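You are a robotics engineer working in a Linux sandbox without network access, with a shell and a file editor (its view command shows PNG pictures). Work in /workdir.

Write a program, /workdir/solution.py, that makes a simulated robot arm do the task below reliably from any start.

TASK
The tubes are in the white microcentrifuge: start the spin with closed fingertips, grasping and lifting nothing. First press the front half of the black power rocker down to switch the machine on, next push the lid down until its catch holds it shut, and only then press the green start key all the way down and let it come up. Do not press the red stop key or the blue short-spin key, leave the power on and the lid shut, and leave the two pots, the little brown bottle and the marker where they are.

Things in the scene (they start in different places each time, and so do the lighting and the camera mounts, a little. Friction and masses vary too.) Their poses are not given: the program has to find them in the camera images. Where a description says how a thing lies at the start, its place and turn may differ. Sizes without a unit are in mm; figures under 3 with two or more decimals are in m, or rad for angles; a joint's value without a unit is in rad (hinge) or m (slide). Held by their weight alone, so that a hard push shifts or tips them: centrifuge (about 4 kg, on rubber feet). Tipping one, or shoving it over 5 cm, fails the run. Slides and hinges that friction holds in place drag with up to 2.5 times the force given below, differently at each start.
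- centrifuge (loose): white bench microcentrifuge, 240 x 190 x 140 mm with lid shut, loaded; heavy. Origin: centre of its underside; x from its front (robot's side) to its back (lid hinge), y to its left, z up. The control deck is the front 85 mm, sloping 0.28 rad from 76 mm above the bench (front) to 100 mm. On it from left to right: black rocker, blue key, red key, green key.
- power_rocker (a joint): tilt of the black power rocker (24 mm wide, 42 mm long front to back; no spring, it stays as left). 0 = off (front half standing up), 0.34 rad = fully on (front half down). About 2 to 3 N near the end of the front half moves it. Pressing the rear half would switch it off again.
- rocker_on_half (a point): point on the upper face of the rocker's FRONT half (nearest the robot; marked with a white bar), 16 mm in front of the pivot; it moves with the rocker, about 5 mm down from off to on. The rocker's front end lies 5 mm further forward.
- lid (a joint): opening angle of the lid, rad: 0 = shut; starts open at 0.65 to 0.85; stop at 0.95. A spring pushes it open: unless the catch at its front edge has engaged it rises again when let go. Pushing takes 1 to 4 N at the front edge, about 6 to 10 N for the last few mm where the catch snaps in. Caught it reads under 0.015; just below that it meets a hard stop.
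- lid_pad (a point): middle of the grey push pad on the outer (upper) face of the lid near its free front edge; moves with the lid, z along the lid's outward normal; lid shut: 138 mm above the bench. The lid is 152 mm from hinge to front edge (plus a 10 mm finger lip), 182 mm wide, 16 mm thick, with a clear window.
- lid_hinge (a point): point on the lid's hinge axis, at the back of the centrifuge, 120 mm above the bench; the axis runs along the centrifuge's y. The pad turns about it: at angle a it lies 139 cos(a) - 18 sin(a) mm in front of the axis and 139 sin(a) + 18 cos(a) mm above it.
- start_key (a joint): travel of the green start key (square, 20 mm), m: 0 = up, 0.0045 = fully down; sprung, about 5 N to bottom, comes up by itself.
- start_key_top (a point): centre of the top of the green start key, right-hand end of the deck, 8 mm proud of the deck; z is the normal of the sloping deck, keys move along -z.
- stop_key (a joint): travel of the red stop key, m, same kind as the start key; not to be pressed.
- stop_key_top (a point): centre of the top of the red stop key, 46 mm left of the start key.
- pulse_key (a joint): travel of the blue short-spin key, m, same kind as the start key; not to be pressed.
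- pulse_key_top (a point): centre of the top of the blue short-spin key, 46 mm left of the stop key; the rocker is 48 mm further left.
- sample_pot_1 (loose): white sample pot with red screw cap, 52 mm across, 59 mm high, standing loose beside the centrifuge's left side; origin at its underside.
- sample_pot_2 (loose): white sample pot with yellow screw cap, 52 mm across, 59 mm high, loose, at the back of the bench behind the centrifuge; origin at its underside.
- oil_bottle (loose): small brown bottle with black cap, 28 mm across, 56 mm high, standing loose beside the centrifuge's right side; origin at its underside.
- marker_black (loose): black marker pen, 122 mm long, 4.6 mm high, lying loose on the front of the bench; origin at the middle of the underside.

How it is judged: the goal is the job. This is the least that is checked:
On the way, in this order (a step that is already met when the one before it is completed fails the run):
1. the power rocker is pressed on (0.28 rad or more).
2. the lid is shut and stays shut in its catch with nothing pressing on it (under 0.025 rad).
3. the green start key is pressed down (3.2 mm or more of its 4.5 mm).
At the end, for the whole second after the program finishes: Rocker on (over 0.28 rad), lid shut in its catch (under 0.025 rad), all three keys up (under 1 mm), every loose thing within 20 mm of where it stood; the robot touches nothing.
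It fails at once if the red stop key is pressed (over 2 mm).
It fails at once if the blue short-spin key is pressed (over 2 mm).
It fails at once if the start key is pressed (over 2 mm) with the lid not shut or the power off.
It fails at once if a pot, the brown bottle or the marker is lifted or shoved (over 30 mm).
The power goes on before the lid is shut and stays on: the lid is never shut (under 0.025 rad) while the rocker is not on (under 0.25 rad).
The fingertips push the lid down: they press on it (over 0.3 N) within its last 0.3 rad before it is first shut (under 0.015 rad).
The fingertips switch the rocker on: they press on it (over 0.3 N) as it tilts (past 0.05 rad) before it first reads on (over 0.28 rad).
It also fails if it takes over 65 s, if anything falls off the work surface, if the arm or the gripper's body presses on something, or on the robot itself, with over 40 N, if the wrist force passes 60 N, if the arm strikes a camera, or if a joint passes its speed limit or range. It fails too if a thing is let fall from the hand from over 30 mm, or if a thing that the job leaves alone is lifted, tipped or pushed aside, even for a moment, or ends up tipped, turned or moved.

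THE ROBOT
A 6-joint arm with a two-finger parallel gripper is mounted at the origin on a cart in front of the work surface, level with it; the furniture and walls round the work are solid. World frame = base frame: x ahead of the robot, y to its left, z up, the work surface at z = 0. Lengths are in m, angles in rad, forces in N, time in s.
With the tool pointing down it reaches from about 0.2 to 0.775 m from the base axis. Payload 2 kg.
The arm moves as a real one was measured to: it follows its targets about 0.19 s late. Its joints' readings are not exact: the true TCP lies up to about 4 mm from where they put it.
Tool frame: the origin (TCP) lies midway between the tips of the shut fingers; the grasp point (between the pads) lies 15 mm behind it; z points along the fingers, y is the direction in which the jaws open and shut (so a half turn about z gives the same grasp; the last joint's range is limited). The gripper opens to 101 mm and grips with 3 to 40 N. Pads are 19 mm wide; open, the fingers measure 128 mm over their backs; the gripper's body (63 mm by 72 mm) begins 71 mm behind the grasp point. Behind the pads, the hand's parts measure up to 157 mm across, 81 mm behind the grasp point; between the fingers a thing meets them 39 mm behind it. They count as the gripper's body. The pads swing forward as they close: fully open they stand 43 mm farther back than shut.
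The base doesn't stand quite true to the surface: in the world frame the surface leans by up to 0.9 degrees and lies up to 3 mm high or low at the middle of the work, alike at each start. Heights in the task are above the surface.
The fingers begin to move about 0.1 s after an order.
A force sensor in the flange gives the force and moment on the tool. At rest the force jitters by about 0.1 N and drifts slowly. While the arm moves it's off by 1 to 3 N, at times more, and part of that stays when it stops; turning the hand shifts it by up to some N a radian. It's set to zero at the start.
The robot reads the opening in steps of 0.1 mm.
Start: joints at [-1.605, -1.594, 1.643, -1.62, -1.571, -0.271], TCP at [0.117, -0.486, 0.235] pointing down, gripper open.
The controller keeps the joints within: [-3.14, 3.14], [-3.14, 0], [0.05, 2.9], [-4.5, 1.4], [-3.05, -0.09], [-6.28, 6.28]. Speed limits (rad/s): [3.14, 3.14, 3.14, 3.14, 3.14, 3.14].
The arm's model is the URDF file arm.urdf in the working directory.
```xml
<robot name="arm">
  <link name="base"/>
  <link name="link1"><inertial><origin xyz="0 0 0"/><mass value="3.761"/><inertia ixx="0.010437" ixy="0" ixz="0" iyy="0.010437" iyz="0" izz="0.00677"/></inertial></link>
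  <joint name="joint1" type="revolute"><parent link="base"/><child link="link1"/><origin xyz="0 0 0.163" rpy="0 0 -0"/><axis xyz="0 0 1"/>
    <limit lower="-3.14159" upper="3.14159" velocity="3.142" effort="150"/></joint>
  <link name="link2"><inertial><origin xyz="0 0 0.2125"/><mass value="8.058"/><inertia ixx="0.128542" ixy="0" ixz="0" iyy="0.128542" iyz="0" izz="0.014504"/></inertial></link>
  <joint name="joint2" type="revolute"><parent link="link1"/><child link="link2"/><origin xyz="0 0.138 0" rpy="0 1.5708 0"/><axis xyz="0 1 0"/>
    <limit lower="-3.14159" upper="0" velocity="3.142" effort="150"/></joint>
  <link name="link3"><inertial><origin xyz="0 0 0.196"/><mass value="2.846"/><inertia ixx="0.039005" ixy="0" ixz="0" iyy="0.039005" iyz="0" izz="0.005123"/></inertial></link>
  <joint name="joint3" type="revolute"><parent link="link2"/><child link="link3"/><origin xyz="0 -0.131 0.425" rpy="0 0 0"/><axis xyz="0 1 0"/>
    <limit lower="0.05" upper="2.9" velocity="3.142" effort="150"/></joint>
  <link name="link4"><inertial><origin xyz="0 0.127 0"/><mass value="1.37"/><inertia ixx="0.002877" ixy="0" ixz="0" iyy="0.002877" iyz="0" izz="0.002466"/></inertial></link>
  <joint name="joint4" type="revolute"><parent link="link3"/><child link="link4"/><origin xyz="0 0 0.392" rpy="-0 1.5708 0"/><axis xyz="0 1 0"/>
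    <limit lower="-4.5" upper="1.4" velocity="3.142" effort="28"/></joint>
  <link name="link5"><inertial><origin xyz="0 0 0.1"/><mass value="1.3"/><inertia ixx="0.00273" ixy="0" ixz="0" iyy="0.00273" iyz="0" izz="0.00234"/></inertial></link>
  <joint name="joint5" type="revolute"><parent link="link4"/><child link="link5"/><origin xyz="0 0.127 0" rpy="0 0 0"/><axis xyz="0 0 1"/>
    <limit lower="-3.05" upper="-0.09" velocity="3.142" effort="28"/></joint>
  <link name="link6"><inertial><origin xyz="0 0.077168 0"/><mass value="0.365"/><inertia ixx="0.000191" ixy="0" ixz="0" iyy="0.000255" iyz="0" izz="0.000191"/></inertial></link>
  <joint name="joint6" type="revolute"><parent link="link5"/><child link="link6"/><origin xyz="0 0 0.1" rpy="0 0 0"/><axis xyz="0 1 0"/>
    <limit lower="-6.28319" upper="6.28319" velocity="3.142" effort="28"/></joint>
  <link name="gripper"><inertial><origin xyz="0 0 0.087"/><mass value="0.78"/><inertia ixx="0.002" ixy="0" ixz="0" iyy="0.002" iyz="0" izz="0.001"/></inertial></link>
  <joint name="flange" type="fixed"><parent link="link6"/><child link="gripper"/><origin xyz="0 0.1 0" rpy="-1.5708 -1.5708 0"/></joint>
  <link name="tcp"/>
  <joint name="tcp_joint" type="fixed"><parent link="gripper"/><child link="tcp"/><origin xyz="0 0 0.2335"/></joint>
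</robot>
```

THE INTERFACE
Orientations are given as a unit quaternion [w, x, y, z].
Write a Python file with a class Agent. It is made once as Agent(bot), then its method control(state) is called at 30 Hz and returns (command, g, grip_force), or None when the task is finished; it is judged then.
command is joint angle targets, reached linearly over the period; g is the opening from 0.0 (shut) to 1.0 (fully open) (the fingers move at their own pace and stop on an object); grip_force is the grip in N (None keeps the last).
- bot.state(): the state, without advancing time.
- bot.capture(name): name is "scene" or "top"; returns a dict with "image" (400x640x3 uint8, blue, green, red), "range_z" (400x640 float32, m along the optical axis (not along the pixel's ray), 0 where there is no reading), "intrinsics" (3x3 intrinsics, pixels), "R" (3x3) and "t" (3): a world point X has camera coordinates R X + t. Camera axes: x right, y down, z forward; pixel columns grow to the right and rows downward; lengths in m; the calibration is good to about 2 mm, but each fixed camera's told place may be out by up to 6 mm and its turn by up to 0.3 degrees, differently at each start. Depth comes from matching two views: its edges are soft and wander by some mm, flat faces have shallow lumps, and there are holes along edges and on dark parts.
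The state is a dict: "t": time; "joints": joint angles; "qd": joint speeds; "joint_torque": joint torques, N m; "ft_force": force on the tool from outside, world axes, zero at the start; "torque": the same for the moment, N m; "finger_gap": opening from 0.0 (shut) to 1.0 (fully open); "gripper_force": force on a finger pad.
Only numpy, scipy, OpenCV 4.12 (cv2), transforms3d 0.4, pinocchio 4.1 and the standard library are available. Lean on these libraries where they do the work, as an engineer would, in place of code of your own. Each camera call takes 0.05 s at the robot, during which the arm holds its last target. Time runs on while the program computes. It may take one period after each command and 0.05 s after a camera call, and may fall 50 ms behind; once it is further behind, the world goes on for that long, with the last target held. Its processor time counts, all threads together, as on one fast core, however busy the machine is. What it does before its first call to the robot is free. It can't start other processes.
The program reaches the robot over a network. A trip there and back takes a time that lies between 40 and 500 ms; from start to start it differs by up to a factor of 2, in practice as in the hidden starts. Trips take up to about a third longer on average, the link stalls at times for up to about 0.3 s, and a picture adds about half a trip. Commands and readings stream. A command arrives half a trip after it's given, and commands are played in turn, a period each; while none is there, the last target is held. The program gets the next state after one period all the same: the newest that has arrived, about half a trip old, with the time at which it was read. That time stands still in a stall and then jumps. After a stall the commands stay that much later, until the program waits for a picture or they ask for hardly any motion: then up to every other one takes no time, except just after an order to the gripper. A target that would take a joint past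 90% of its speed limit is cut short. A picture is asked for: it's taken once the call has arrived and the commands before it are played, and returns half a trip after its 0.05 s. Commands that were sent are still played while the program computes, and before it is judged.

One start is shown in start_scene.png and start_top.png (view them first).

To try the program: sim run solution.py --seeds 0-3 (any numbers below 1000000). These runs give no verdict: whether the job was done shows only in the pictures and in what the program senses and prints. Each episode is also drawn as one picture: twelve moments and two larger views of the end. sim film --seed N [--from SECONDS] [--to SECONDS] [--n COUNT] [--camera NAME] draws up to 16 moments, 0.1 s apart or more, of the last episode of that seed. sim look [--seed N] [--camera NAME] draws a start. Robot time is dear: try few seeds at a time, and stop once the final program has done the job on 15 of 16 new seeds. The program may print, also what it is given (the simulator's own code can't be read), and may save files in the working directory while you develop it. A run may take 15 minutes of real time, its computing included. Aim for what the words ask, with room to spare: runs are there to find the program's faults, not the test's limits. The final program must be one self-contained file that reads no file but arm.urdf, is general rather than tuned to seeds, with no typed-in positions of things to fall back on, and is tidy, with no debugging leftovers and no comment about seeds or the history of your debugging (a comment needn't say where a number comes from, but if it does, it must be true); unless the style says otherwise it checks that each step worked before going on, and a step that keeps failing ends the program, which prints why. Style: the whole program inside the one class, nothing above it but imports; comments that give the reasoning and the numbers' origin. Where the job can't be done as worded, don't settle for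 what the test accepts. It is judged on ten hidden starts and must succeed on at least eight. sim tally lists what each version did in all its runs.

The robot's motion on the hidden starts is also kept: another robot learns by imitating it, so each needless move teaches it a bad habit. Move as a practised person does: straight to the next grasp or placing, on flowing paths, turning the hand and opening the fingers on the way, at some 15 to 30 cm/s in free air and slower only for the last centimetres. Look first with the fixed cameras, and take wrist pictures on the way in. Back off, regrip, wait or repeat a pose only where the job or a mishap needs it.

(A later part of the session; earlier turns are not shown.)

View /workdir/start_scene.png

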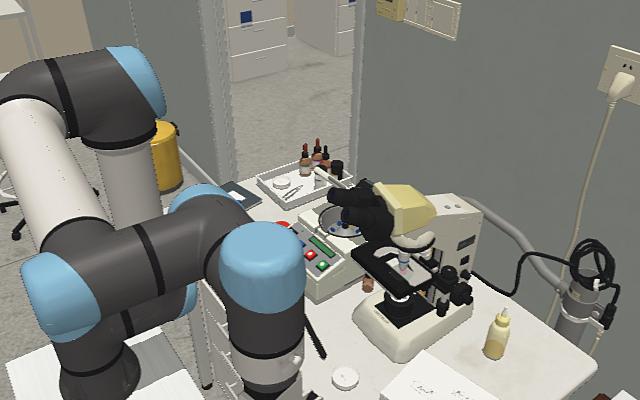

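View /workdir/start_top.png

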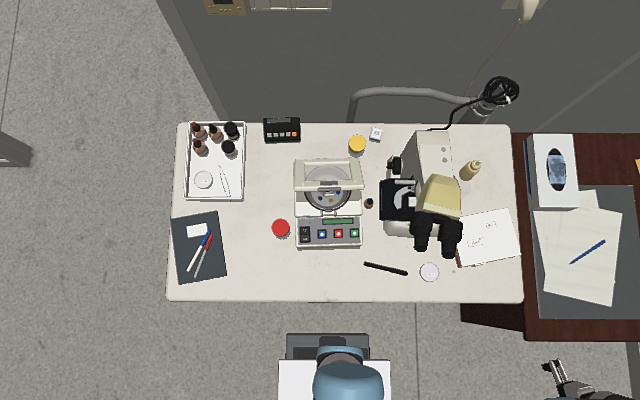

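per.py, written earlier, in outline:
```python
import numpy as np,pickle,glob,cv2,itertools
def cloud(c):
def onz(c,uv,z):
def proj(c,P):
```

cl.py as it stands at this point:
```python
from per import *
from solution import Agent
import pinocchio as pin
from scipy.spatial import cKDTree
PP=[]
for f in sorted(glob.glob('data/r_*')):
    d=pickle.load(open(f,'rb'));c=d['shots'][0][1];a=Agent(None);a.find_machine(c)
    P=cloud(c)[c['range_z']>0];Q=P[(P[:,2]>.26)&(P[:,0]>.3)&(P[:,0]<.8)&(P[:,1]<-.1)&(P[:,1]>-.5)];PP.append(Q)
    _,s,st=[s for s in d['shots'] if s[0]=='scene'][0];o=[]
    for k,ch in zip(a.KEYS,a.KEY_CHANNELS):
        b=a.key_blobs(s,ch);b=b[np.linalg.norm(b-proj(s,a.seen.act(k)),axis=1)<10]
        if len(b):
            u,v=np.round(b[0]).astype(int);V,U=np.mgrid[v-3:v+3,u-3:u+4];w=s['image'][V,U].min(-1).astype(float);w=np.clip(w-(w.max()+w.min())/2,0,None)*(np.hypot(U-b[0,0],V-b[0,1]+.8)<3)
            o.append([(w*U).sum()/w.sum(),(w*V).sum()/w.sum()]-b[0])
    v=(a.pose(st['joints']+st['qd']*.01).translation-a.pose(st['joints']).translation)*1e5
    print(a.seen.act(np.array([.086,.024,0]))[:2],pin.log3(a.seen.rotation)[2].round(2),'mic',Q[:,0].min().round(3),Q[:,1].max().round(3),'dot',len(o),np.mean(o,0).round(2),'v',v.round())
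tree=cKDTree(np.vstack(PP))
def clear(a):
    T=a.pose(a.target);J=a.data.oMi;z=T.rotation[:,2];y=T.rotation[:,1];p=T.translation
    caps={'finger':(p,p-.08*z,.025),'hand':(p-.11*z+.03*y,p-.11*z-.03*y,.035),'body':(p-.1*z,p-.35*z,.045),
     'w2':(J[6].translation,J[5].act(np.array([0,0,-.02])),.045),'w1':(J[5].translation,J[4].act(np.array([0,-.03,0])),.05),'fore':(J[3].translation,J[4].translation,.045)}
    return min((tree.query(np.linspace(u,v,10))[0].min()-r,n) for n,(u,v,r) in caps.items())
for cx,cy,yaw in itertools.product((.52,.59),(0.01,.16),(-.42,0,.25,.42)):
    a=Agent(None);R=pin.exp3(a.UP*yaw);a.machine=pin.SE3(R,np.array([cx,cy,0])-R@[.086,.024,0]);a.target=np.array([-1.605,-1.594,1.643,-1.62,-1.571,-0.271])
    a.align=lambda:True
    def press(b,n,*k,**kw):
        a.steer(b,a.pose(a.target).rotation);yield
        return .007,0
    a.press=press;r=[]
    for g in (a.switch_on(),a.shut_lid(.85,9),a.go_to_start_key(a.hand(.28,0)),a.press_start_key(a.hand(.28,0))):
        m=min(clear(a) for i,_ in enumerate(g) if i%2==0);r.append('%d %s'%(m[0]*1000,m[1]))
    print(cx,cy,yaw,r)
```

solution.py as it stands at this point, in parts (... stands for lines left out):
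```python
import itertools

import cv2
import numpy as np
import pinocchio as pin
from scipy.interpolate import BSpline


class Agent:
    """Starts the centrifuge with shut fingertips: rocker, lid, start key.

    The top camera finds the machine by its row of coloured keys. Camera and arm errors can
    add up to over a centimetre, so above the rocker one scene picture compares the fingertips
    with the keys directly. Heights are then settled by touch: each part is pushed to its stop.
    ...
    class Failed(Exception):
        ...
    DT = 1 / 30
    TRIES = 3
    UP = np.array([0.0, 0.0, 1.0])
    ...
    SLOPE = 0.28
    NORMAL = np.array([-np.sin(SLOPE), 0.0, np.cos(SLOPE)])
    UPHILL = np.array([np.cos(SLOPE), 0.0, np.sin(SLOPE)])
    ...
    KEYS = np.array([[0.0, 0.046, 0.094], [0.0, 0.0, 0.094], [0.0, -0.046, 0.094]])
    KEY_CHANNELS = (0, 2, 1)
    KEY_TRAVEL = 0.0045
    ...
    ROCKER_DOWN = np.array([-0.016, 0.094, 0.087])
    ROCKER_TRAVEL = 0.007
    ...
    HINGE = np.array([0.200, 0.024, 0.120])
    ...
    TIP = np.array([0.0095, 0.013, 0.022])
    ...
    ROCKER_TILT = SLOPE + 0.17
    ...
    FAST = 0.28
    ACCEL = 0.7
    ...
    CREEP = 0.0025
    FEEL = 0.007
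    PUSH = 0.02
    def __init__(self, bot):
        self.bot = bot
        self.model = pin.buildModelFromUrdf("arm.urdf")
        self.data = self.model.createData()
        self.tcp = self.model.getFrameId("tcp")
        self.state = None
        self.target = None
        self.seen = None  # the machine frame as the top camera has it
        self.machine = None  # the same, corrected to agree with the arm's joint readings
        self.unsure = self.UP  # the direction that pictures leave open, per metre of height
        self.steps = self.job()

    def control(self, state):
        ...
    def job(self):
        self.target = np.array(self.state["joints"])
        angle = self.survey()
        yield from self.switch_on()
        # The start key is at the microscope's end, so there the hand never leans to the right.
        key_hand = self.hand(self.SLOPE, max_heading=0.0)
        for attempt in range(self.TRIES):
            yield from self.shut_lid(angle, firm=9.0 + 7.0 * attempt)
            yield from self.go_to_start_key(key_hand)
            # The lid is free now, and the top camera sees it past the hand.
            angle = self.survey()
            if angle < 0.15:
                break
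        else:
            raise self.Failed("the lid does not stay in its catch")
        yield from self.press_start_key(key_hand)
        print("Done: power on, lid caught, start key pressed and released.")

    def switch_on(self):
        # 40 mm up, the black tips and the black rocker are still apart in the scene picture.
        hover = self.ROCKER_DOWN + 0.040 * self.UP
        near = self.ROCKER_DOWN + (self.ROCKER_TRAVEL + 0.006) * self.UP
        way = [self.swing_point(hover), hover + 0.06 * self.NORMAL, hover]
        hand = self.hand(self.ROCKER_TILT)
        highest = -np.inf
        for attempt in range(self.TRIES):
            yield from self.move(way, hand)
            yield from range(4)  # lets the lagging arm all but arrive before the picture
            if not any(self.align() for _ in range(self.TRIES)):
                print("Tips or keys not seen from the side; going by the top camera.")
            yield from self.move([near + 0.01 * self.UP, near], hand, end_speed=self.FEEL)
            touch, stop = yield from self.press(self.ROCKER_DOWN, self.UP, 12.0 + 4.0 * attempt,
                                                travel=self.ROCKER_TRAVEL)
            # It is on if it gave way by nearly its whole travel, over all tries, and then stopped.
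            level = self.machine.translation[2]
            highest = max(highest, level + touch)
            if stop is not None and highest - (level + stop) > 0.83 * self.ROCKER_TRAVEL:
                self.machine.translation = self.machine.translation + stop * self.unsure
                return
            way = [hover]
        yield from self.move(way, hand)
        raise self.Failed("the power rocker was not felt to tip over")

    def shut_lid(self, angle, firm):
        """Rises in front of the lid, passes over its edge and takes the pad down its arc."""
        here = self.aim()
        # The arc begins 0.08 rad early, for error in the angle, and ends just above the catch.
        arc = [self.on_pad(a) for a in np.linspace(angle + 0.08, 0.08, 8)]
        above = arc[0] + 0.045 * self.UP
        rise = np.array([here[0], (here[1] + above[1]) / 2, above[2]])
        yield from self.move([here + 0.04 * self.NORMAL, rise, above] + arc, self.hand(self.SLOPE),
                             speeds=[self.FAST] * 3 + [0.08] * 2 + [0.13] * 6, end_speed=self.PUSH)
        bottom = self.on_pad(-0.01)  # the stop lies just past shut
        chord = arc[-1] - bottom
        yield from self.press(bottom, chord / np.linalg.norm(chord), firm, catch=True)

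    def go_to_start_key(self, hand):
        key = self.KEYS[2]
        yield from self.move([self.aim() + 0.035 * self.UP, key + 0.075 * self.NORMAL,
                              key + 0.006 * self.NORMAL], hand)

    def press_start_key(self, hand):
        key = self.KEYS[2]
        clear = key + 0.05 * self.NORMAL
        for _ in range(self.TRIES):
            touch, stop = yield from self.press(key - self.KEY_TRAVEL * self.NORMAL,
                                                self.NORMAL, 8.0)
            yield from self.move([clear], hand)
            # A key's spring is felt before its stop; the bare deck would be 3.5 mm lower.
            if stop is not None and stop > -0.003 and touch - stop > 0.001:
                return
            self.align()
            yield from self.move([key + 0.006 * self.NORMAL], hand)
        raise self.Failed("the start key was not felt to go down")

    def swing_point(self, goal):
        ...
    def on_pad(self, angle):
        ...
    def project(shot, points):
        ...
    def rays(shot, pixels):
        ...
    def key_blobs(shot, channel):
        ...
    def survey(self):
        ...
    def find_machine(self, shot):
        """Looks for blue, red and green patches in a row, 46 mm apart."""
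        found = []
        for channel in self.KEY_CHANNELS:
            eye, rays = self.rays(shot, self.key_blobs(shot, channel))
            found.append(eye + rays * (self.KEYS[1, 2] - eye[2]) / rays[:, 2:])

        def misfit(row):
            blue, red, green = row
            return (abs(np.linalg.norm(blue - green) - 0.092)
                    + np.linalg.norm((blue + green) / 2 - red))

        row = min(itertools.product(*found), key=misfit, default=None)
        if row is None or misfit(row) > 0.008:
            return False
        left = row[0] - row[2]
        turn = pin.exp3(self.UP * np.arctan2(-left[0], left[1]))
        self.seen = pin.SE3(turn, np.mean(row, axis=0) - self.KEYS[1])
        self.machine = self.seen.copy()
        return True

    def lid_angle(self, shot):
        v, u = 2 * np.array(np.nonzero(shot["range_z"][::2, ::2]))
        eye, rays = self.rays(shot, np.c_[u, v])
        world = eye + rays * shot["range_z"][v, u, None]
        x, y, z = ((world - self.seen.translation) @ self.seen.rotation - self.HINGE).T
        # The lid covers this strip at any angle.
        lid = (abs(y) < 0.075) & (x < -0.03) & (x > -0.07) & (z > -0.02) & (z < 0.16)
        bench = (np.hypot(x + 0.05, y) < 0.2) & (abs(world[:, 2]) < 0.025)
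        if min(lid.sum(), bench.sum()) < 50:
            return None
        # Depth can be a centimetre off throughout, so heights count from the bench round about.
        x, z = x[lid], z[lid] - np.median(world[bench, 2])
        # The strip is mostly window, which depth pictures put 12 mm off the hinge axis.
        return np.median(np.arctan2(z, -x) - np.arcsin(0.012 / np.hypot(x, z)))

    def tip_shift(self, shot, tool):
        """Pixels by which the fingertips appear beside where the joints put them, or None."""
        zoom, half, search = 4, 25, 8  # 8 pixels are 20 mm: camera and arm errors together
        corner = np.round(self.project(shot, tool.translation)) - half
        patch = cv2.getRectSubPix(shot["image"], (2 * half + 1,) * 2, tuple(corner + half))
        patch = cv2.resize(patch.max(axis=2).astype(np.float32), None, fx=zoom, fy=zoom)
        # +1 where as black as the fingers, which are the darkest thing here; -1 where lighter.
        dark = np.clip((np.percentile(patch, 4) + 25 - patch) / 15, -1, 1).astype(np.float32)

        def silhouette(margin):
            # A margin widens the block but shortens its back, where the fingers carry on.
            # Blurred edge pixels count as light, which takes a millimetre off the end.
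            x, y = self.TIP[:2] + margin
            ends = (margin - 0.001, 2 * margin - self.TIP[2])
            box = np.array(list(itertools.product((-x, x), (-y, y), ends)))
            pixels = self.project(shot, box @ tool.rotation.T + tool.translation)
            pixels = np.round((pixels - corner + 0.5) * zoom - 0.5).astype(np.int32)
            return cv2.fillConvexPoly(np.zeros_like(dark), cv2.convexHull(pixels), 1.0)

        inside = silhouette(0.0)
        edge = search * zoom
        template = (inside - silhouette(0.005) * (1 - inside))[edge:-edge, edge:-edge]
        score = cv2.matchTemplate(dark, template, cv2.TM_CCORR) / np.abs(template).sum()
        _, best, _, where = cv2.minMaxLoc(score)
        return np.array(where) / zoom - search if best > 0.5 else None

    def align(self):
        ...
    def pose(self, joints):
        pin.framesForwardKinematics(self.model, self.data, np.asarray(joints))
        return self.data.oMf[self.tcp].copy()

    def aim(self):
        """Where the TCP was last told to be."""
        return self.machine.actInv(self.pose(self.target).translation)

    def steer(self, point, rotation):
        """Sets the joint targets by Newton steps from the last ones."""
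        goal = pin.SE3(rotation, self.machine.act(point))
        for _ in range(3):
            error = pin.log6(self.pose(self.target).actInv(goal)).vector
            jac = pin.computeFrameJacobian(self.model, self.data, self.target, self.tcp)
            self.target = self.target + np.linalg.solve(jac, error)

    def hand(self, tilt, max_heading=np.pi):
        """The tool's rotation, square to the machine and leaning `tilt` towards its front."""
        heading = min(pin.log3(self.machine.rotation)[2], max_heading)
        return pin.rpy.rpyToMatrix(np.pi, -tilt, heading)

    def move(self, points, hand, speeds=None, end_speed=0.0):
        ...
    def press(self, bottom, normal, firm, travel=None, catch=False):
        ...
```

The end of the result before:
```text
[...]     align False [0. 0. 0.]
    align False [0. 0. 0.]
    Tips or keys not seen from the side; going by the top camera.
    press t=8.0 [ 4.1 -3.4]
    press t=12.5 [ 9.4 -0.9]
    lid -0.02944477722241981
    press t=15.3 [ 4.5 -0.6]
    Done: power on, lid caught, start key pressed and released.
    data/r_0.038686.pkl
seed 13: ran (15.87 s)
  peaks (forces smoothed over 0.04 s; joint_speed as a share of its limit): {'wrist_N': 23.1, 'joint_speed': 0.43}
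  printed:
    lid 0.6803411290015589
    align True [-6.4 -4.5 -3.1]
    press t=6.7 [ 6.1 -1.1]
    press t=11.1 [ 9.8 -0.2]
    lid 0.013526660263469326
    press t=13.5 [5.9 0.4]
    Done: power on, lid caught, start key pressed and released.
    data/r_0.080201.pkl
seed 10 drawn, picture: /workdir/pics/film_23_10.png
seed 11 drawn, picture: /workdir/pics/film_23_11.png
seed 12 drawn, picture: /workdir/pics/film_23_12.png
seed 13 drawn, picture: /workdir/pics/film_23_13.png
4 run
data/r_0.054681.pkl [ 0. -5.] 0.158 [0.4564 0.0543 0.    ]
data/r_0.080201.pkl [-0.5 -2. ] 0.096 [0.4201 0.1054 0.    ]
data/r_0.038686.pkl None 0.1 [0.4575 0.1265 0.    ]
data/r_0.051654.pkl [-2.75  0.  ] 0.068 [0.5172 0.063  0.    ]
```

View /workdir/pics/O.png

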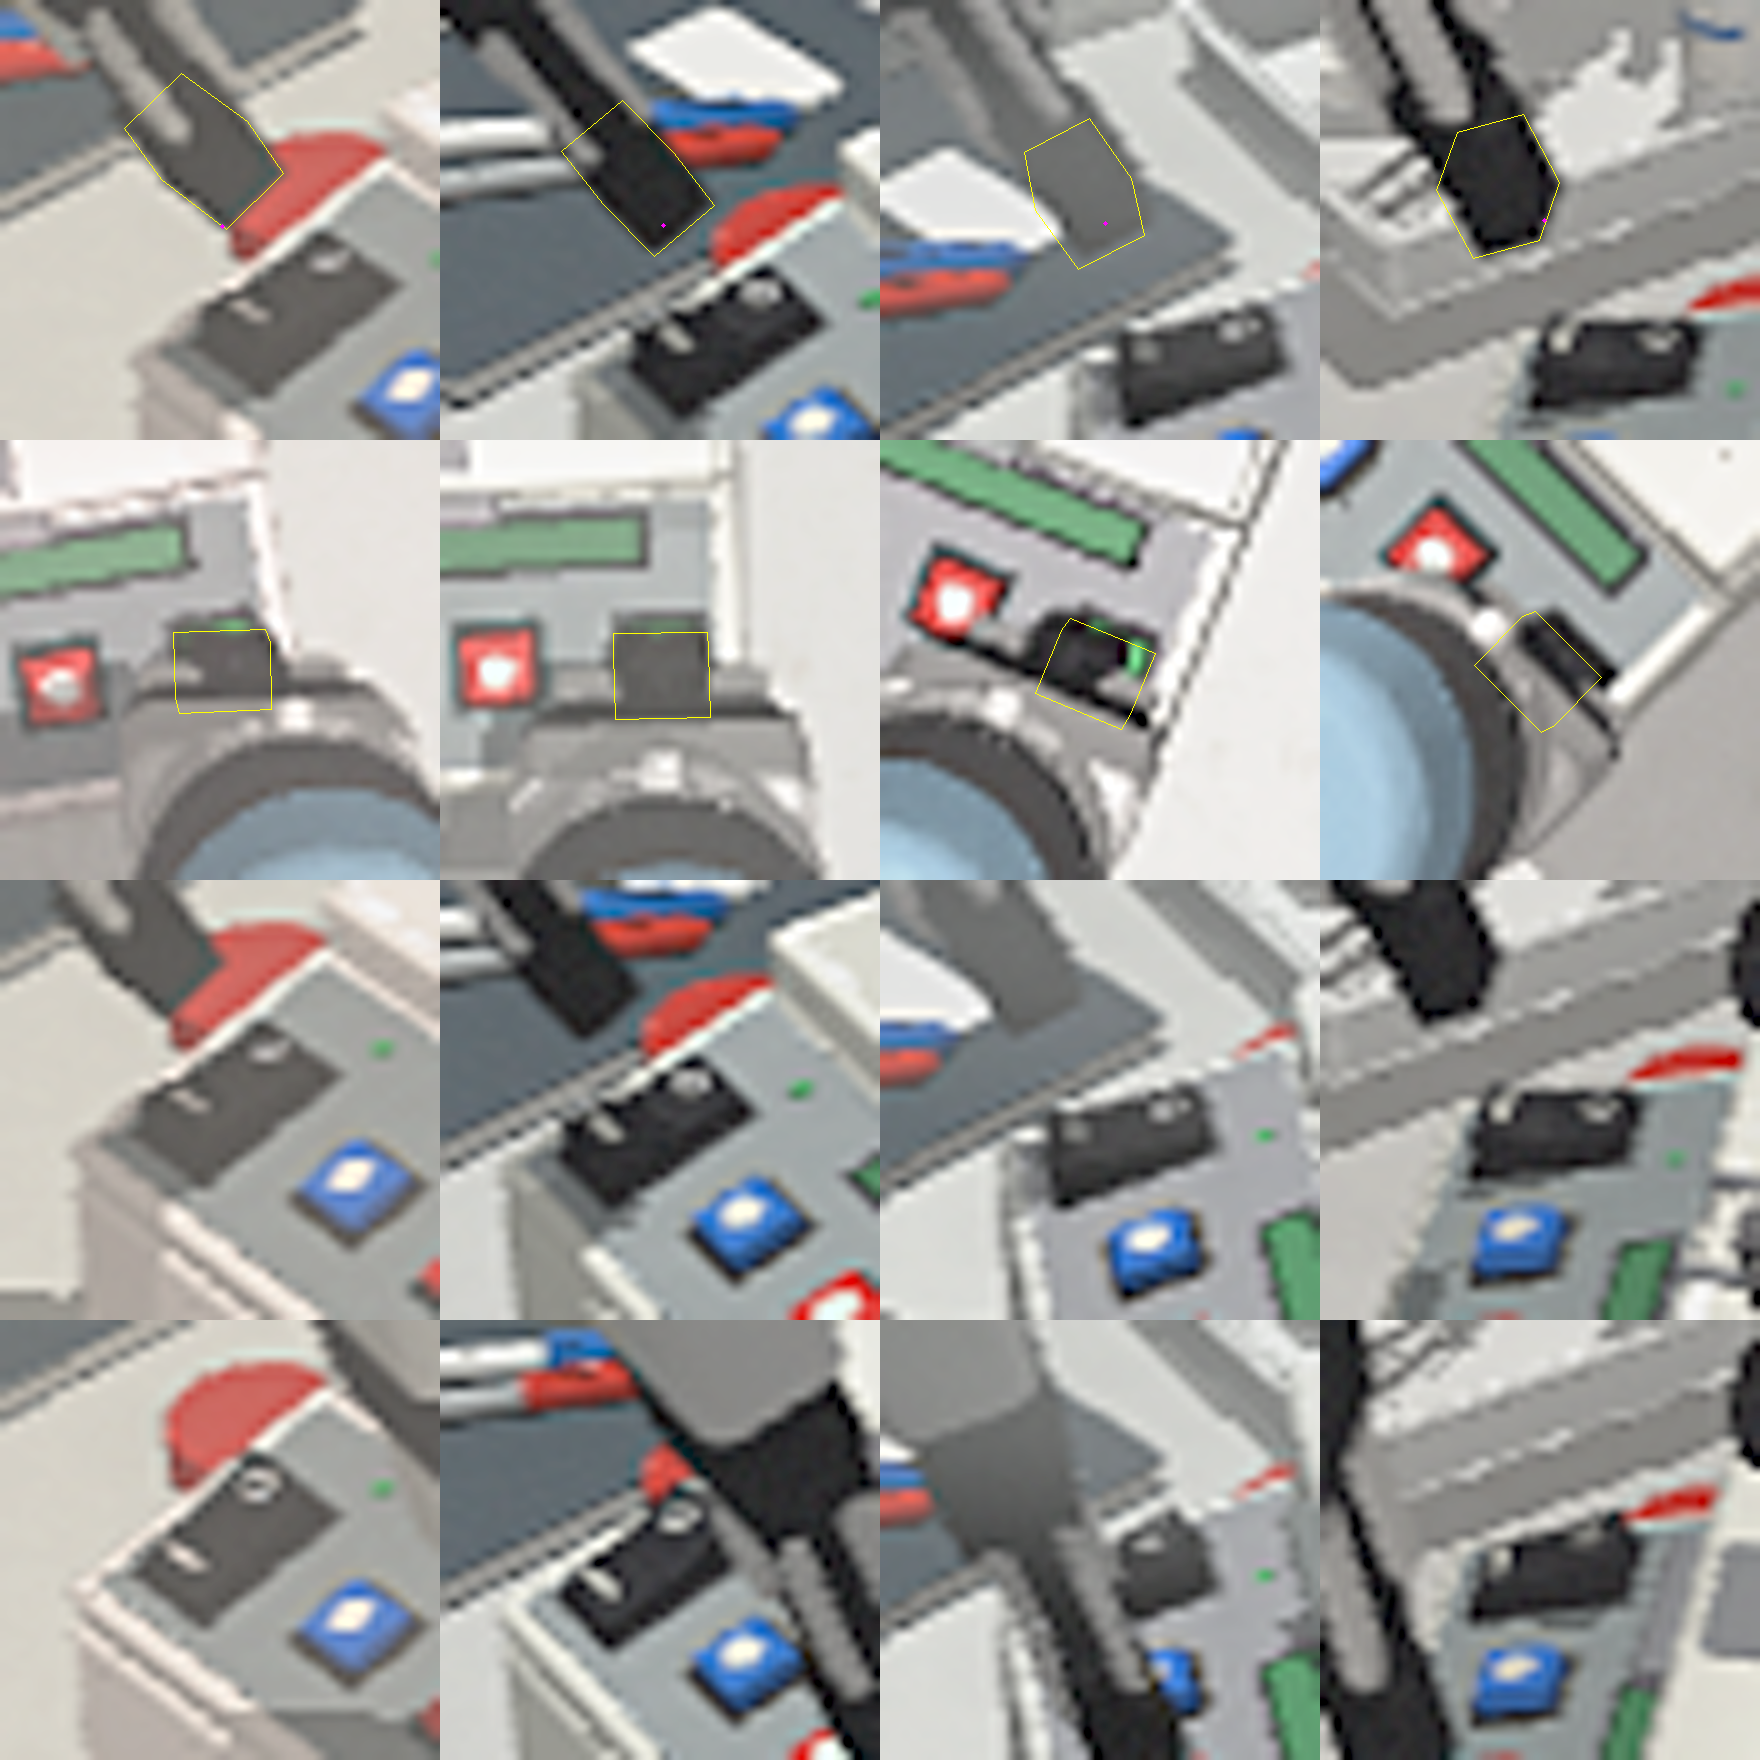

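```bash
cd /workdir; python3 - <<'E'
s=open('solution.py').read()
def R(a,b):
    global s
    assert s.count(a)==1,a
    s=s.replace(a,b)
i=s.index("        patch = cv2.resize(patch.max");j=s.index("        def silhouette")
s=s[:i]+"""        patch = cv2.resize(patch.astype(np.float32), None, fx=zoom, fy=zoom)
        brightness = patch.max(axis=2)
        blueness = np.maximum(patch[..., 0] - patch[..., 2] - 4, 0)

"""+s[j:]
R("np.zeros_like(dark)","np.zeros_like(brightness)")
R("""        score = cv2.matchTemplate(dark, template, cv2.TM_CCORR) / np.abs(template).sum()
        _, best, _, where = cv2.minMaxLoc(score)
""","""        # Glare turns the black tips an even grey, so each grey is tried: +1 where a pixel is
        # like it, -1 where not. Blueness tells them from the slate-blue folder behind.
        scores = []
        for grey in range(15, 120, 10):
            alike = np.clip((22 - abs(brightness - grey) - 3 * blueness) / 12, -1, 1)
            scores.append(cv2.matchTemplate(alike, template, cv2.TM_CCORR))
        _, best, _, where = cv2.minMaxLoc(np.max(scores, axis=0) / np.abs(template).sum())
""")
open('solution.py','w').write(s)
E
cat > cmp.py <<'E'
from per import *
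import s2,s3,time
for f in sorted(glob.glob('data/r_*')):
    d=pickle.load(open(f,'rb'));_,c,st=[s for s in d['shots'] if s[0]=='scene'][0]
    a,b=s2.Agent(None),s3.Agent(None);T=a.pose(st['joints']);o=a.tip_shift(c,T);t=time.process_time();n=b.tip_shift(c,T);print(f,o,n,round(time.process_time()-t,3))
d=pickle.load(open('data/r_0.051654.pkl','rb'));M=d['M'];L=d['log'];i,j,p,n=d['pr'][1];l=L[i-36:j+8:2]
print(M);print(np.c_[l[:,0],(p-l[:,1:4])@n*1e3,(p-l[:,4:7])@n*1e3,l[:,7:10]@M[:3,:3]].round(2))
E
sed -i 's/print(round(best,2))/print(round(best,2),end=" ")/' s2.py; sed 's/        return np.array(where) \/ zoom/        print(round(best,2),end=" ");return np.array(where) \/ zoom/' solution.py > s3.py; python3 cmp.py; time sim look --seed 20 --camera top
```

```text
0.78 0.78 data/r_0.026955.pkl [-2.5  -4.25] [-2.25 -4.  ] 0.022
0.81 0.82 data/r_0.036530.pkl [-1. -4.] [-0.75 -3.75] 0.021
0.23 0.9 data/r_0.038686.pkl None [ 0.75 -0.75] 0.02
0.89 0.9 data/r_0.042471.pkl [-1.25 -1.5 ] [-1.25 -1.25] 0.02
0.86 0.84 data/r_0.051654.pkl [-2.75 -0.5 ] [-2.75  0.  ] 0.02
0.74 0.75 data/r_0.054681.pkl [ 0.   -5.25] [ 0. -5.] 0.02
0.8 0.81 data/r_0.065198.pkl [ 0.   -3.25] [ 0.25 -3.  ] 0.019
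0.8 0.8 data/r_0.067272.pkl [-1.25 -1.25] [-1. -1.] 0.019
0.83 0.83 data/r_0.068886.pkl [-3.25 -2.  ] [-3.   -1.75] 0.019
0.85 0.9 data/r_0.070036.pkl [-1.   -4.25] [-0.75 -4.25] 0.019
0.8 0.79 data/r_0.077875.pkl [-2.5 -3.5] [-2.5 -3.5] 0.019
0.85 0.87 data/r_0.079147.pkl [-1.25 -1.5 ] [-1.   -1.25] 0.019
0.8 0.82 data/r_0.080201.pkl [-0.75 -2.25] [-0.5 -2. ] 0.019
0.7 0.69 data/r_0.109453.pkl [ 1.75 -3.  ] [ 2.  -2.5] 0.018
[[ 0.7137  0.7005  0.      0.5221]
 [-0.7005  0.7137  0.      0.0572]
 [ 0.      0.      1.     -0.0012]
 [ 0.      0.      0.      1.    ]]
[[   8.53  -99.78 -129.98   -1.59   -0.59    0.23]
 [   8.59 -109.46 -125.15   -1.81   -0.17    0.77]
 [   8.65 -117.41 -118.71   -0.7     0.86    1.9 ]
 [   8.72 -125.1  -110.39   -1.76    0.16    0.74]
 [   8.79 -129.1  -102.63    0.01   -0.05    2.41]
 [   8.84 -130.35  -96.49   -0.58   -0.69    2.74]
 [   8.93 -129.07  -91.5     0.74   -0.43    2.6 ]
 [   8.98 -126.71  -86.75    0.2    -0.38    0.85]
 [   9.06 -121.19  -81.07    0.44   -0.2     1.46]
 [   9.12 -114.7   -74.2     0.89   -1.41    1.28]
 [   9.19 -108.01  -66.59    1.05   -0.31    1.57]
 [   9.26 -101.64  -58.7     0.03    0.68    0.37]
 [   9.32  -96.64  -50.61   -0.53    0.76    0.98]
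 [   9.39  -90.56  -42.34   -0.7     0.96    0.36]
 [   9.46  -84.92  -33.94   -0.66    0.42    2.74]
 [   9.52  -78.7   -25.44   -0.04    0.16    1.73]
 [   9.59  -71.76  -18.04   -0.83   -0.09    3.89]
 [   9.66  -64.33  -13.66    0.05    0.43    4.01]
 [   9.72  -56.56  -11.94   -1.38   -0.06    4.31]
 [   9.78  -49.55  -10.61   -1.59   -0.59    4.11]
 [   9.86  -40.3    -9.28   -2.49   -1.25    5.76]
 [   9.92  -33.12   -7.94   -2.87   -2.25    4.45]
 [   9.99  -24.88   -6.61   -2.49   -0.15    3.26]
 [  10.05  -20.04   -5.28   -0.86   -0.31    3.28]
 [  10.12  -15.84   -3.94   -0.22    0.28    4.55]
 [  10.19  -13.29   -2.64    1.4    -0.28    4.06]
 [  10.24  -11.83   -1.72    0.85    0.14    4.76]
 [  10.32   -9.69   -1.13    0.77    0.23    3.63]
 [  10.4    -8.01   -0.75    0.33    0.18    3.51]
 [  10.46   -7.     -0.51   -1.88   -1.05    9.6 ]
 [  10.53   -5.88   -0.34   -3.54   -2.02   12.83]
 [  10.58   -5.15   -0.18   -3.83   -3.3    15.24]
 [  10.66   -4.22   -0.01   -4.91   -4.32   17.5 ]
 [  10.72   -3.56    0.16   -3.51   -4.25   13.74]
 [  10.79   -2.34    0.32    0.02   -2.3     7.81]
 [  10.85   -1.59    0.49    1.5    -0.81    3.4 ]
 [  10.92   -1.08    0.66    1.37   -0.44    1.8 ]
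 [  10.99   -0.56    0.82    1.01    0.42    1.17]
 [  11.06   -0.21    0.99    0.76   -0.31    0.85]
 [  11.12   -0.02    1.16    0.6    -0.01    0.61]
 [  11.18    0.17    1.32    0.05   -0.11    0.85]
 [  11.26    0.36    1.49    1.15    0.07    0.84]
 [  11.32    0.53    1.66    0.89    0.25    0.95]
 [  11.39    0.64    1.82    0.7    -0.14    1.61]
 [  11.45    0.73    1.99    0.8    -0.18    2.37]
 [  11.52    0.82    2.16    0.66   -0.22    3.12]
 [  11.59    0.91    2.32    0.19   -1.02    3.52]
 [  11.66    1.03    2.49    0.04   -0.52    3.69]
 [  11.73    1.2     2.66    0.13   -0.55    3.84]
 [  11.79    1.34    2.82    0.3    -0.57    4.03]
 [  11.86    1.47    2.99   -0.55   -0.92    5.35]
 [  11.92    1.54    3.16   -0.7    -0.86    6.24]
 [  11.99    1.59    3.32   -1.17   -1.05    7.76]
 [  12.06    1.66    3.49   -1.7    -1.61    9.13]
 [  12.12    1.71    3.66   -2.06   -1.56    9.86]
 [  12.19    1.77    3.82   -2.56   -1.91   11.2 ]
 [  12.25    1.83    3.99   -2.98   -2.71   12.46]
 [  12.32    1.88    4.16   -3.63   -2.61   13.91]
 [  12.39    1.95    3.87   -3.71   -3.37   14.76]
 [  12.47    2.01    0.98   -4.08   -3.64   16.48]
 [  12.52    2.05   -4.06   -5.34   -3.88   17.69]
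 [  12.59    2.1    -8.79   -5.74   -4.28   19.19]]
picture: /workdir/pics/look_1.png

real	0m2.906s
user	0m0.027s
sys	0m0.007s
```

```bash
cd /workdir; mkdir -p looks; for s in $(seq 20 67); do p=$(sim look --seed $s --camera top | sed 's/.*picture: //'); mv $p looks/$s.png; done
cat > rg.py <<'E'
from per import *
from solution import Agent
import pinocchio as pin
c=dict(pickle.load(open('data/c_0.067272.pkl','rb'))['top'][0]);T=[];O=[]
for f in sorted(glob.glob('looks/*')):
    c['image']=cv2.imread(f);a=Agent(None)
    if a.find_machine(c):O.append([int(f[6:-4]),*a.seen.act(a.KEYS[2])[:2],pin.log3(a.seen.rotation)[2]])
    else:print('MISS',f)
    im=c['image'][110:300,240:475].copy();cv2.putText(im,f[6:-4],(0,185),0,.6,(255,0,0),2);T.append(im)
O=np.array(O);print(O[O[:,3].argsort()].round(3))
cv2.imwrite('pics/R.png',np.vstack([np.hstack(T[i:i+8]) for i in range(0,48,8)]))
E
python3 rg.py
```

View /workdir/pics/R.png

```text
[[65.     0.452 -0.02  -0.625]
 [21.     0.44   0.081 -0.556]
 [40.     0.463 -0.018 -0.468]
 [62.     0.482  0.069 -0.467]
 [66.     0.436  0.008 -0.453]
 [42.     0.4   -0.043 -0.447]
 [58.     0.477  0.013 -0.394]
 [61.     0.468 -0.043 -0.389]
 [25.     0.453  0.078 -0.389]
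 [24.     0.477 -0.044 -0.377]
 [59.     0.441  0.082 -0.361]
 [29.     0.41   0.072 -0.325]
 [52.     0.496  0.001 -0.307]
 [27.     0.493 -0.013 -0.255]
 [36.     0.449  0.044 -0.254]
 [45.     0.412 -0.023 -0.244]
 [60.     0.422 -0.115 -0.233]
 [57.     0.453 -0.061 -0.231]
 [46.     0.459  0.02  -0.206]
 [51.     0.478 -0.003 -0.204]
 [55.     0.505  0.013 -0.169]
 [35.     0.482 -0.007 -0.153]
 [20.     0.471  0.105 -0.147]
 [47.     0.468  0.055 -0.14 ]
 [44.     0.478 -0.061 -0.119]
 [41.     0.392  0.016 -0.088]
 [30.     0.426  0.024 -0.087]
 [34.     0.447  0.06  -0.084]
 [38.     0.436  0.041 -0.078]
 [64.     0.438 -0.103 -0.028]
 [33.     0.476 -0.061 -0.025]
 [22.     0.439 -0.     0.027]
 [32.     0.502 -0.02   0.035]
 [28.     0.506 -0.012  0.036]
 [67.     0.454 -0.091  0.08 ]
 [39.     0.529 -0.064  0.095]
 [26.     0.494 -0.077  0.095]
 [23.     0.438  0.02   0.111]
 [49.     0.472 -0.014  0.125]
 [50.     0.429  0.032  0.14 ]
 [54.     0.484 -0.027  0.145]
 [37.     0.466 -0.1    0.149]
 [48.     0.457 -0.06   0.162]
 [63.     0.444 -0.031  0.205]
 [31.     0.521  0.012  0.285]
 [53.     0.454  0.036  0.387]
 [43.     0.534 -0.055  0.527]
 [56.     0.48   0.001  0.528]]
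```

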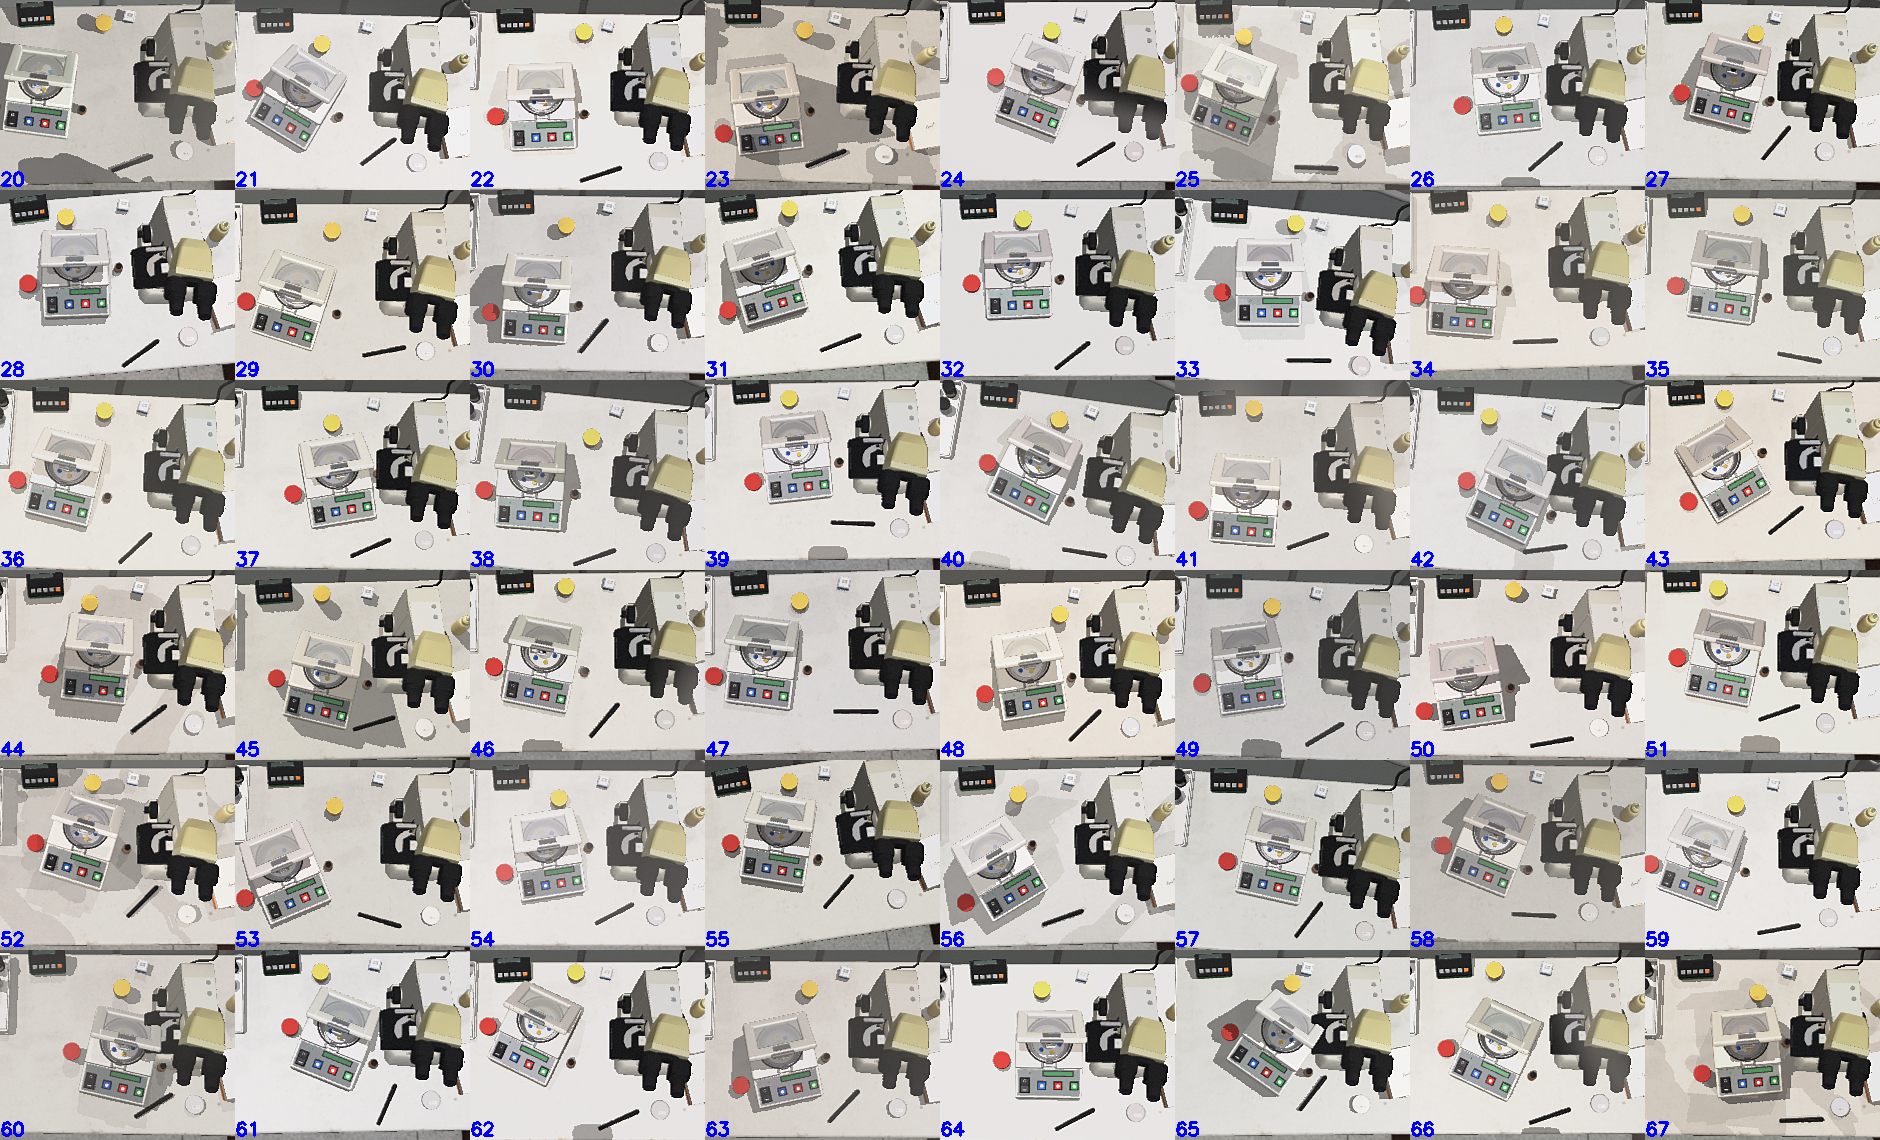

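```bash
cd /workdir; python3 - <<'E'
s=open('solution.py').read()
def R(a,b):
    global s
    assert s.count(a)==1,a
    s=s.replace(a,b)
def B(a,b,new):
    global s
    i=s.index(a);j=s.index(b,i);s=s[:i]+new+s[j:]
R("import BSpline\n","import BSpline\nfrom scipy.spatial import KDTree\n")
R("        self.steps = self.job()\n","        self.obstacles = None  # points on the tall things round the machine\n        self.steps = self.job()\n")
B("        # The start key is at the microscope's end","        for attempt in","")
R("""        yield from self.switch_on()
""","""        lid_hand = self.roomy_hand(self.on_pad(0.0))
        key_hand = self.roomy_hand(self.KEYS[2])
        key = self.KEYS[2] + self.lean_offset(key_hand)
        yield from self.switch_on()
""")
R("self.shut_lid(angle, firm","self.shut_lid(angle, lid_hand, firm")
R("shut_lid(self, angle, firm)","shut_lid(self, angle, hand, firm)")
R("""            yield from self.go_to_start_key(key_hand)
""","""            yield from self.move([self.aim() + 0.04 * self.UP, key + 0.075 * self.NORMAL,
                                  key + 0.006 * self.NORMAL], key_hand)
""")
R("self.press_start_key(key_hand)","self.press_start_key(key, key_hand)")
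B("    def go_to_start_key","        clear = key","    def press_start_key(self, key, hand):\n")
R("        here = self.aim()\n","        here, offset = self.aim(), self.lean_offset(hand)\n")
R("[self.on_pad(a) for","[self.on_pad(a) + offset for")
R("self.on_pad(-0.01)  #","self.on_pad(-0.01) + offset  #")
R("+ arc, self.hand(self.SLOPE),","+ arc, hand,")
B("    def hand(self","    def move(",'''    def hand(self, tilt, lean=0.0):
        """The tool's rotation: the wrist `tilt` towards the machine's front, `lean` to its left."""
        return self.machine.rotation @ pin.rpy.rpyToMatrix(np.pi - lean, -tilt, 0.0)

    def roomy_hand(self, point):
        """Square to the deck, or leaning just enough to keep 40 mm from tall things nearby."""
        hands = [self.hand(self.SLOPE, lean) for lean in np.linspace(0.0, 0.25, 6)]
        return max(hands, key=lambda hand: min(self.clearance(point, hand), 0.04))

    def lean_offset(self, hand):
        """Shift of the TCP that puts a leaning hand's lower fingertip on the thing pressed."""
        sine = abs(hand[:, 1] @ self.machine.rotation @ self.NORMAL)
        return self.TIP[1] * sine * self.NORMAL - [0.0, min(0.05 * sine, 0.006), 0.0]

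    def clearance(self, point, hand):
        """Room round the hand and the wrist, taken as tubes 100 mm thick, with the TCP there."""
        facing = self.target.copy()
        facing[0] = np.arctan2(self.machine.translation[1], self.machine.translation[0])
        tool = self.pose(self.solve(point, hand, facing, steps=8))
        wrist = self.data.oMi
        spine = [tool.act(-0.1 * self.UP), wrist[6].translation, wrist[5].translation,
                 wrist[4].act(np.array([0.0, -0.03, 0.0]))]
        return self.obstacles.query(np.linspace(spine[:-1], spine[1:], 10))[0].min() - 0.05

''')
B("    def steer(","    def hand(",'''    def solve(self, point, hand, joints, steps=3):
        """Joint angles for a TCP pose, by Newton steps from the given ones."""
        goal = pin.SE3(hand, self.machine.act(point))
        for _ in range(steps):
            error = pin.log6(self.pose(joints).actInv(goal)).vector
            jac = pin.computeFrameJacobian(self.model, self.data, joints, self.tcp)
            joints = joints + np.linalg.solve(jac, error)
        return joints

    def steer(self, point, hand):
        self.target = self.solve(point, hand, self.target)

''')
B("        self.machine = self.seen.copy()","        # The lid covers",'''        self.machine = self.seen.copy()
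        world, (x, y, _) = self.cloud(shot)
        beside = (abs(y) > 0.11) & (np.hypot(x + 0.1, y) < 0.45)
        over_bench = world[:, 0] > 0.25  # leaves out the arm itself
        self.obstacles = KDTree(world[beside & over_bench & (world[:, 2] > 0.1)])
        return True

    def cloud(self, shot):
        """Every other depth pixel as world points, and as machine x, y, z from the hinge."""
        v, u = 2 * np.array(np.nonzero(shot["range_z"][::2, ::2]))
        eye, rays = self.rays(shot, np.c_[u, v])
        world = eye + rays * shot["range_z"][v, u, None]
        return world, ((world - self.seen.translation) @ self.seen.rotation - self.HINGE).T

    def lid_angle(self, shot):
        world, (x, y, z) = self.cloud(shot)
''')
R('''in a row, 46 mm apart."""''','''in a row, 46 mm apart; notes what stands near."""''')
open('solution.py','w').write(s)
s=open('cl.py').read()
B("for cx,cy,yaw","    a.align=",'''d=pickle.load(open('data/r_0.070036.pkl','rb'));a=Agent(None);a.find_machine(d['shots'][0][1]);obs=a.obstacles
for cx,cy,yaw in itertools.product((.40,.47,.53),(-.11,-.06,.1),(-.8,-.3,.15,.7)):
    a=Agent(None);R=pin.exp3(a.UP*yaw);a.machine=pin.SE3(R,np.array([cx,cy,0])-R@[0,-.046,0]);a.target=np.array([-1.605,-1.594,1.643,-1.62,-1.571,-0.271])
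    a.obstacles=obs;lh=a.roomy_hand(a.on_pad(0));kh=a.roomy_hand(a.KEYS[2]);key=a.KEYS[2]+a.lean_offset(kh)
    fq=a.target.copy();fq[0]=np.arctan2(*a.machine.translation[1::-1]);qq=a.solve(key+.05*a.NORMAL,kh,fq,8)
''')
B("(a.switch_on()","\n","(a.switch_on(),a.shut_lid(.85,lh,9),tokey(),a.press_start_key(key,kh)):")
R("    a.press=press","    def tokey():\n        yield from a.move([a.aim()+.04*a.UP,key+.075*a.NORMAL,key+.006*a.NORMAL],kh)\n    a.press=press")
R("print(cx,cy,yaw,r)","print(cx,cy,yaw,r,[round(float(abs(h[:,1]@R@a.NORMAL)),2) for h in(lh,kh)],abs(qq-a.target).max().round(3))")
open('cl.py','w').write(s)
E
python3 cl.py | tail -36
```

```text
0.4 -0.11 -0.8 ['84 hand', '-33 hand', '29 hand', '80 body'] [0.0, 0.0] 0.0
0.4 -0.11 -0.3 ['123 body', '18 hand', '49 hand', '74 body'] [0.0, 0.0] 0.0
0.4 -0.11 0.15 ['151 body', '60 hand', '49 hand', '59 hand'] [0.0, 0.0] 0.0
0.4 -0.11 0.7 ['161 hand', '81 body', '35 hand', '32 hand'] [0.0, 0.0] 0.0
0.4 -0.06 -0.8 ['93 hand', '13 hand', '76 hand', '121 body'] [0.0, 0.0] 0.0
0.4 -0.06 -0.3 ['130 body', '67 hand', '94 hand', '106 hand'] [0.0, 0.0] 0.0
0.4 -0.06 0.15 ['157 body', '110 hand', '84 hand', '84 hand'] [0.0, 0.0] 0.0
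0.4 -0.06 0.7 ['174 hand', '123 body', '55 body', '55 body'] [0.0, 0.0] 0.0
0.4 0.1 -0.8 ['110 hand', '138 w1', '138 w1', '187 w1'] [0.0, 0.0] 0.0
0.4 0.1 -0.3 ['137 hand', '157 w1', '157 w1', '202 w1'] [0.0, 0.0] 0.0
0.4 0.1 0.15 ['156 hand', '171 w1', '171 w1', '210 w1'] [0.0, 0.0] 0.0
0.4 0.1 0.7 ['177 hand', '190 w1', '179 body', '179 body'] [0.0, 0.0] 0.0
0.47 -0.11 -0.8 ['58 body', '-4 hand', '17 w1', '49 hand'] [0.1, 0.0] 0.0
0.47 -0.11 -0.3 ['92 body', '43 hand', '29 hand', '28 hand'] [0.05, 0.05] 0.0
0.47 -0.11 0.15 ['114 hand', '64 hand', '18 hand', '12 hand'] [0.0, 0.15] 0.0
0.47 -0.11 0.7 ['109 hand', '53 body', '11 hand', '0 hand'] [0.0, 0.25] 0.0
0.47 -0.06 -0.8 ['70 hand', '34 w1', '34 w1', '96 hand'] [0.0, 0.0] 0.0
0.47 -0.06 -0.3 ['103 body', '63 w1', '63 w1', '70 hand'] [0.0, 0.0] 0.0
0.47 -0.06 0.15 ['125 body', '95 w1', '48 body', '48 body'] [0.0, 0.0] 0.0
0.47 -0.06 0.7 ['128 hand', '102 body', '35 body', '34 body'] [0.0, 0.15] 0.0
0.47 0.1 -0.8 ['94 hand', '118 w1', '118 w1', '143 w1'] [0.0, 0.0] 0.0
0.47 0.1 -0.3 ['120 hand', '128 w1', '128 w1', '145 w1'] [0.0, 0.0] 0.0
0.47 0.1 0.15 ['141 hand', '134 w1', '134 w1', '143 w1'] [0.0, 0.0] 0.0
0.47 0.1 0.7 ['157 body', '141 w1', '130 w1', '126 w1'] [0.0, 0.0] 0.0
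0.53 -0.11 -0.8 ['38 body', '-3 finger', '13 w1', '7 w1'] [0.25, 0.25] 0.0
0.53 -0.11 -0.3 ['69 body', '17 w1', '17 w1', '32 hand'] [0.25, 0.25] 0.0
0.53 -0.11 0.15 ['83 hand', '37 w1', '17 hand', '13 hand'] [0.0, 0.25] 0.0
0.53 -0.11 0.7 ['69 body', '47 body', '-7 body', '-8 hand'] [0.0, 0.25] 0.0
0.53 -0.06 -0.8 ['53 hand', '38 w1', '38 w1', '35 w1'] [0.2, 0.15] 0.0
0.53 -0.06 -0.3 ['82 body', '42 w1', '43 w1', '62 w1'] [0.2, 0.2] 0.0
0.53 -0.06 0.15 ['101 body', '39 w1', '39 w1', '60 hand'] [0.0, 0.25] 0.0
0.53 -0.06 0.7 ['93 hand', '72 w1', '42 body', '39 hand'] [0.0, 0.25] 0.0
0.53 0.1 -0.8 ['80 hand', '119 w1', '119 w1', '117 w1'] [0.0, 0.0] 0.0
0.53 0.1 -0.3 ['106 hand', '121 w1', '107 w1', '105 w1'] [0.0, 0.0] 0.0
0.53 0.1 0.15 ['125 body', '117 w1', '95 w1', '92 w1'] [0.0, 0.0] 0.0
0.53 0.1 0.7 ['136 body', '109 w1', '72 w1', '68 w1'] [0.0, 0.0] 0.0
```

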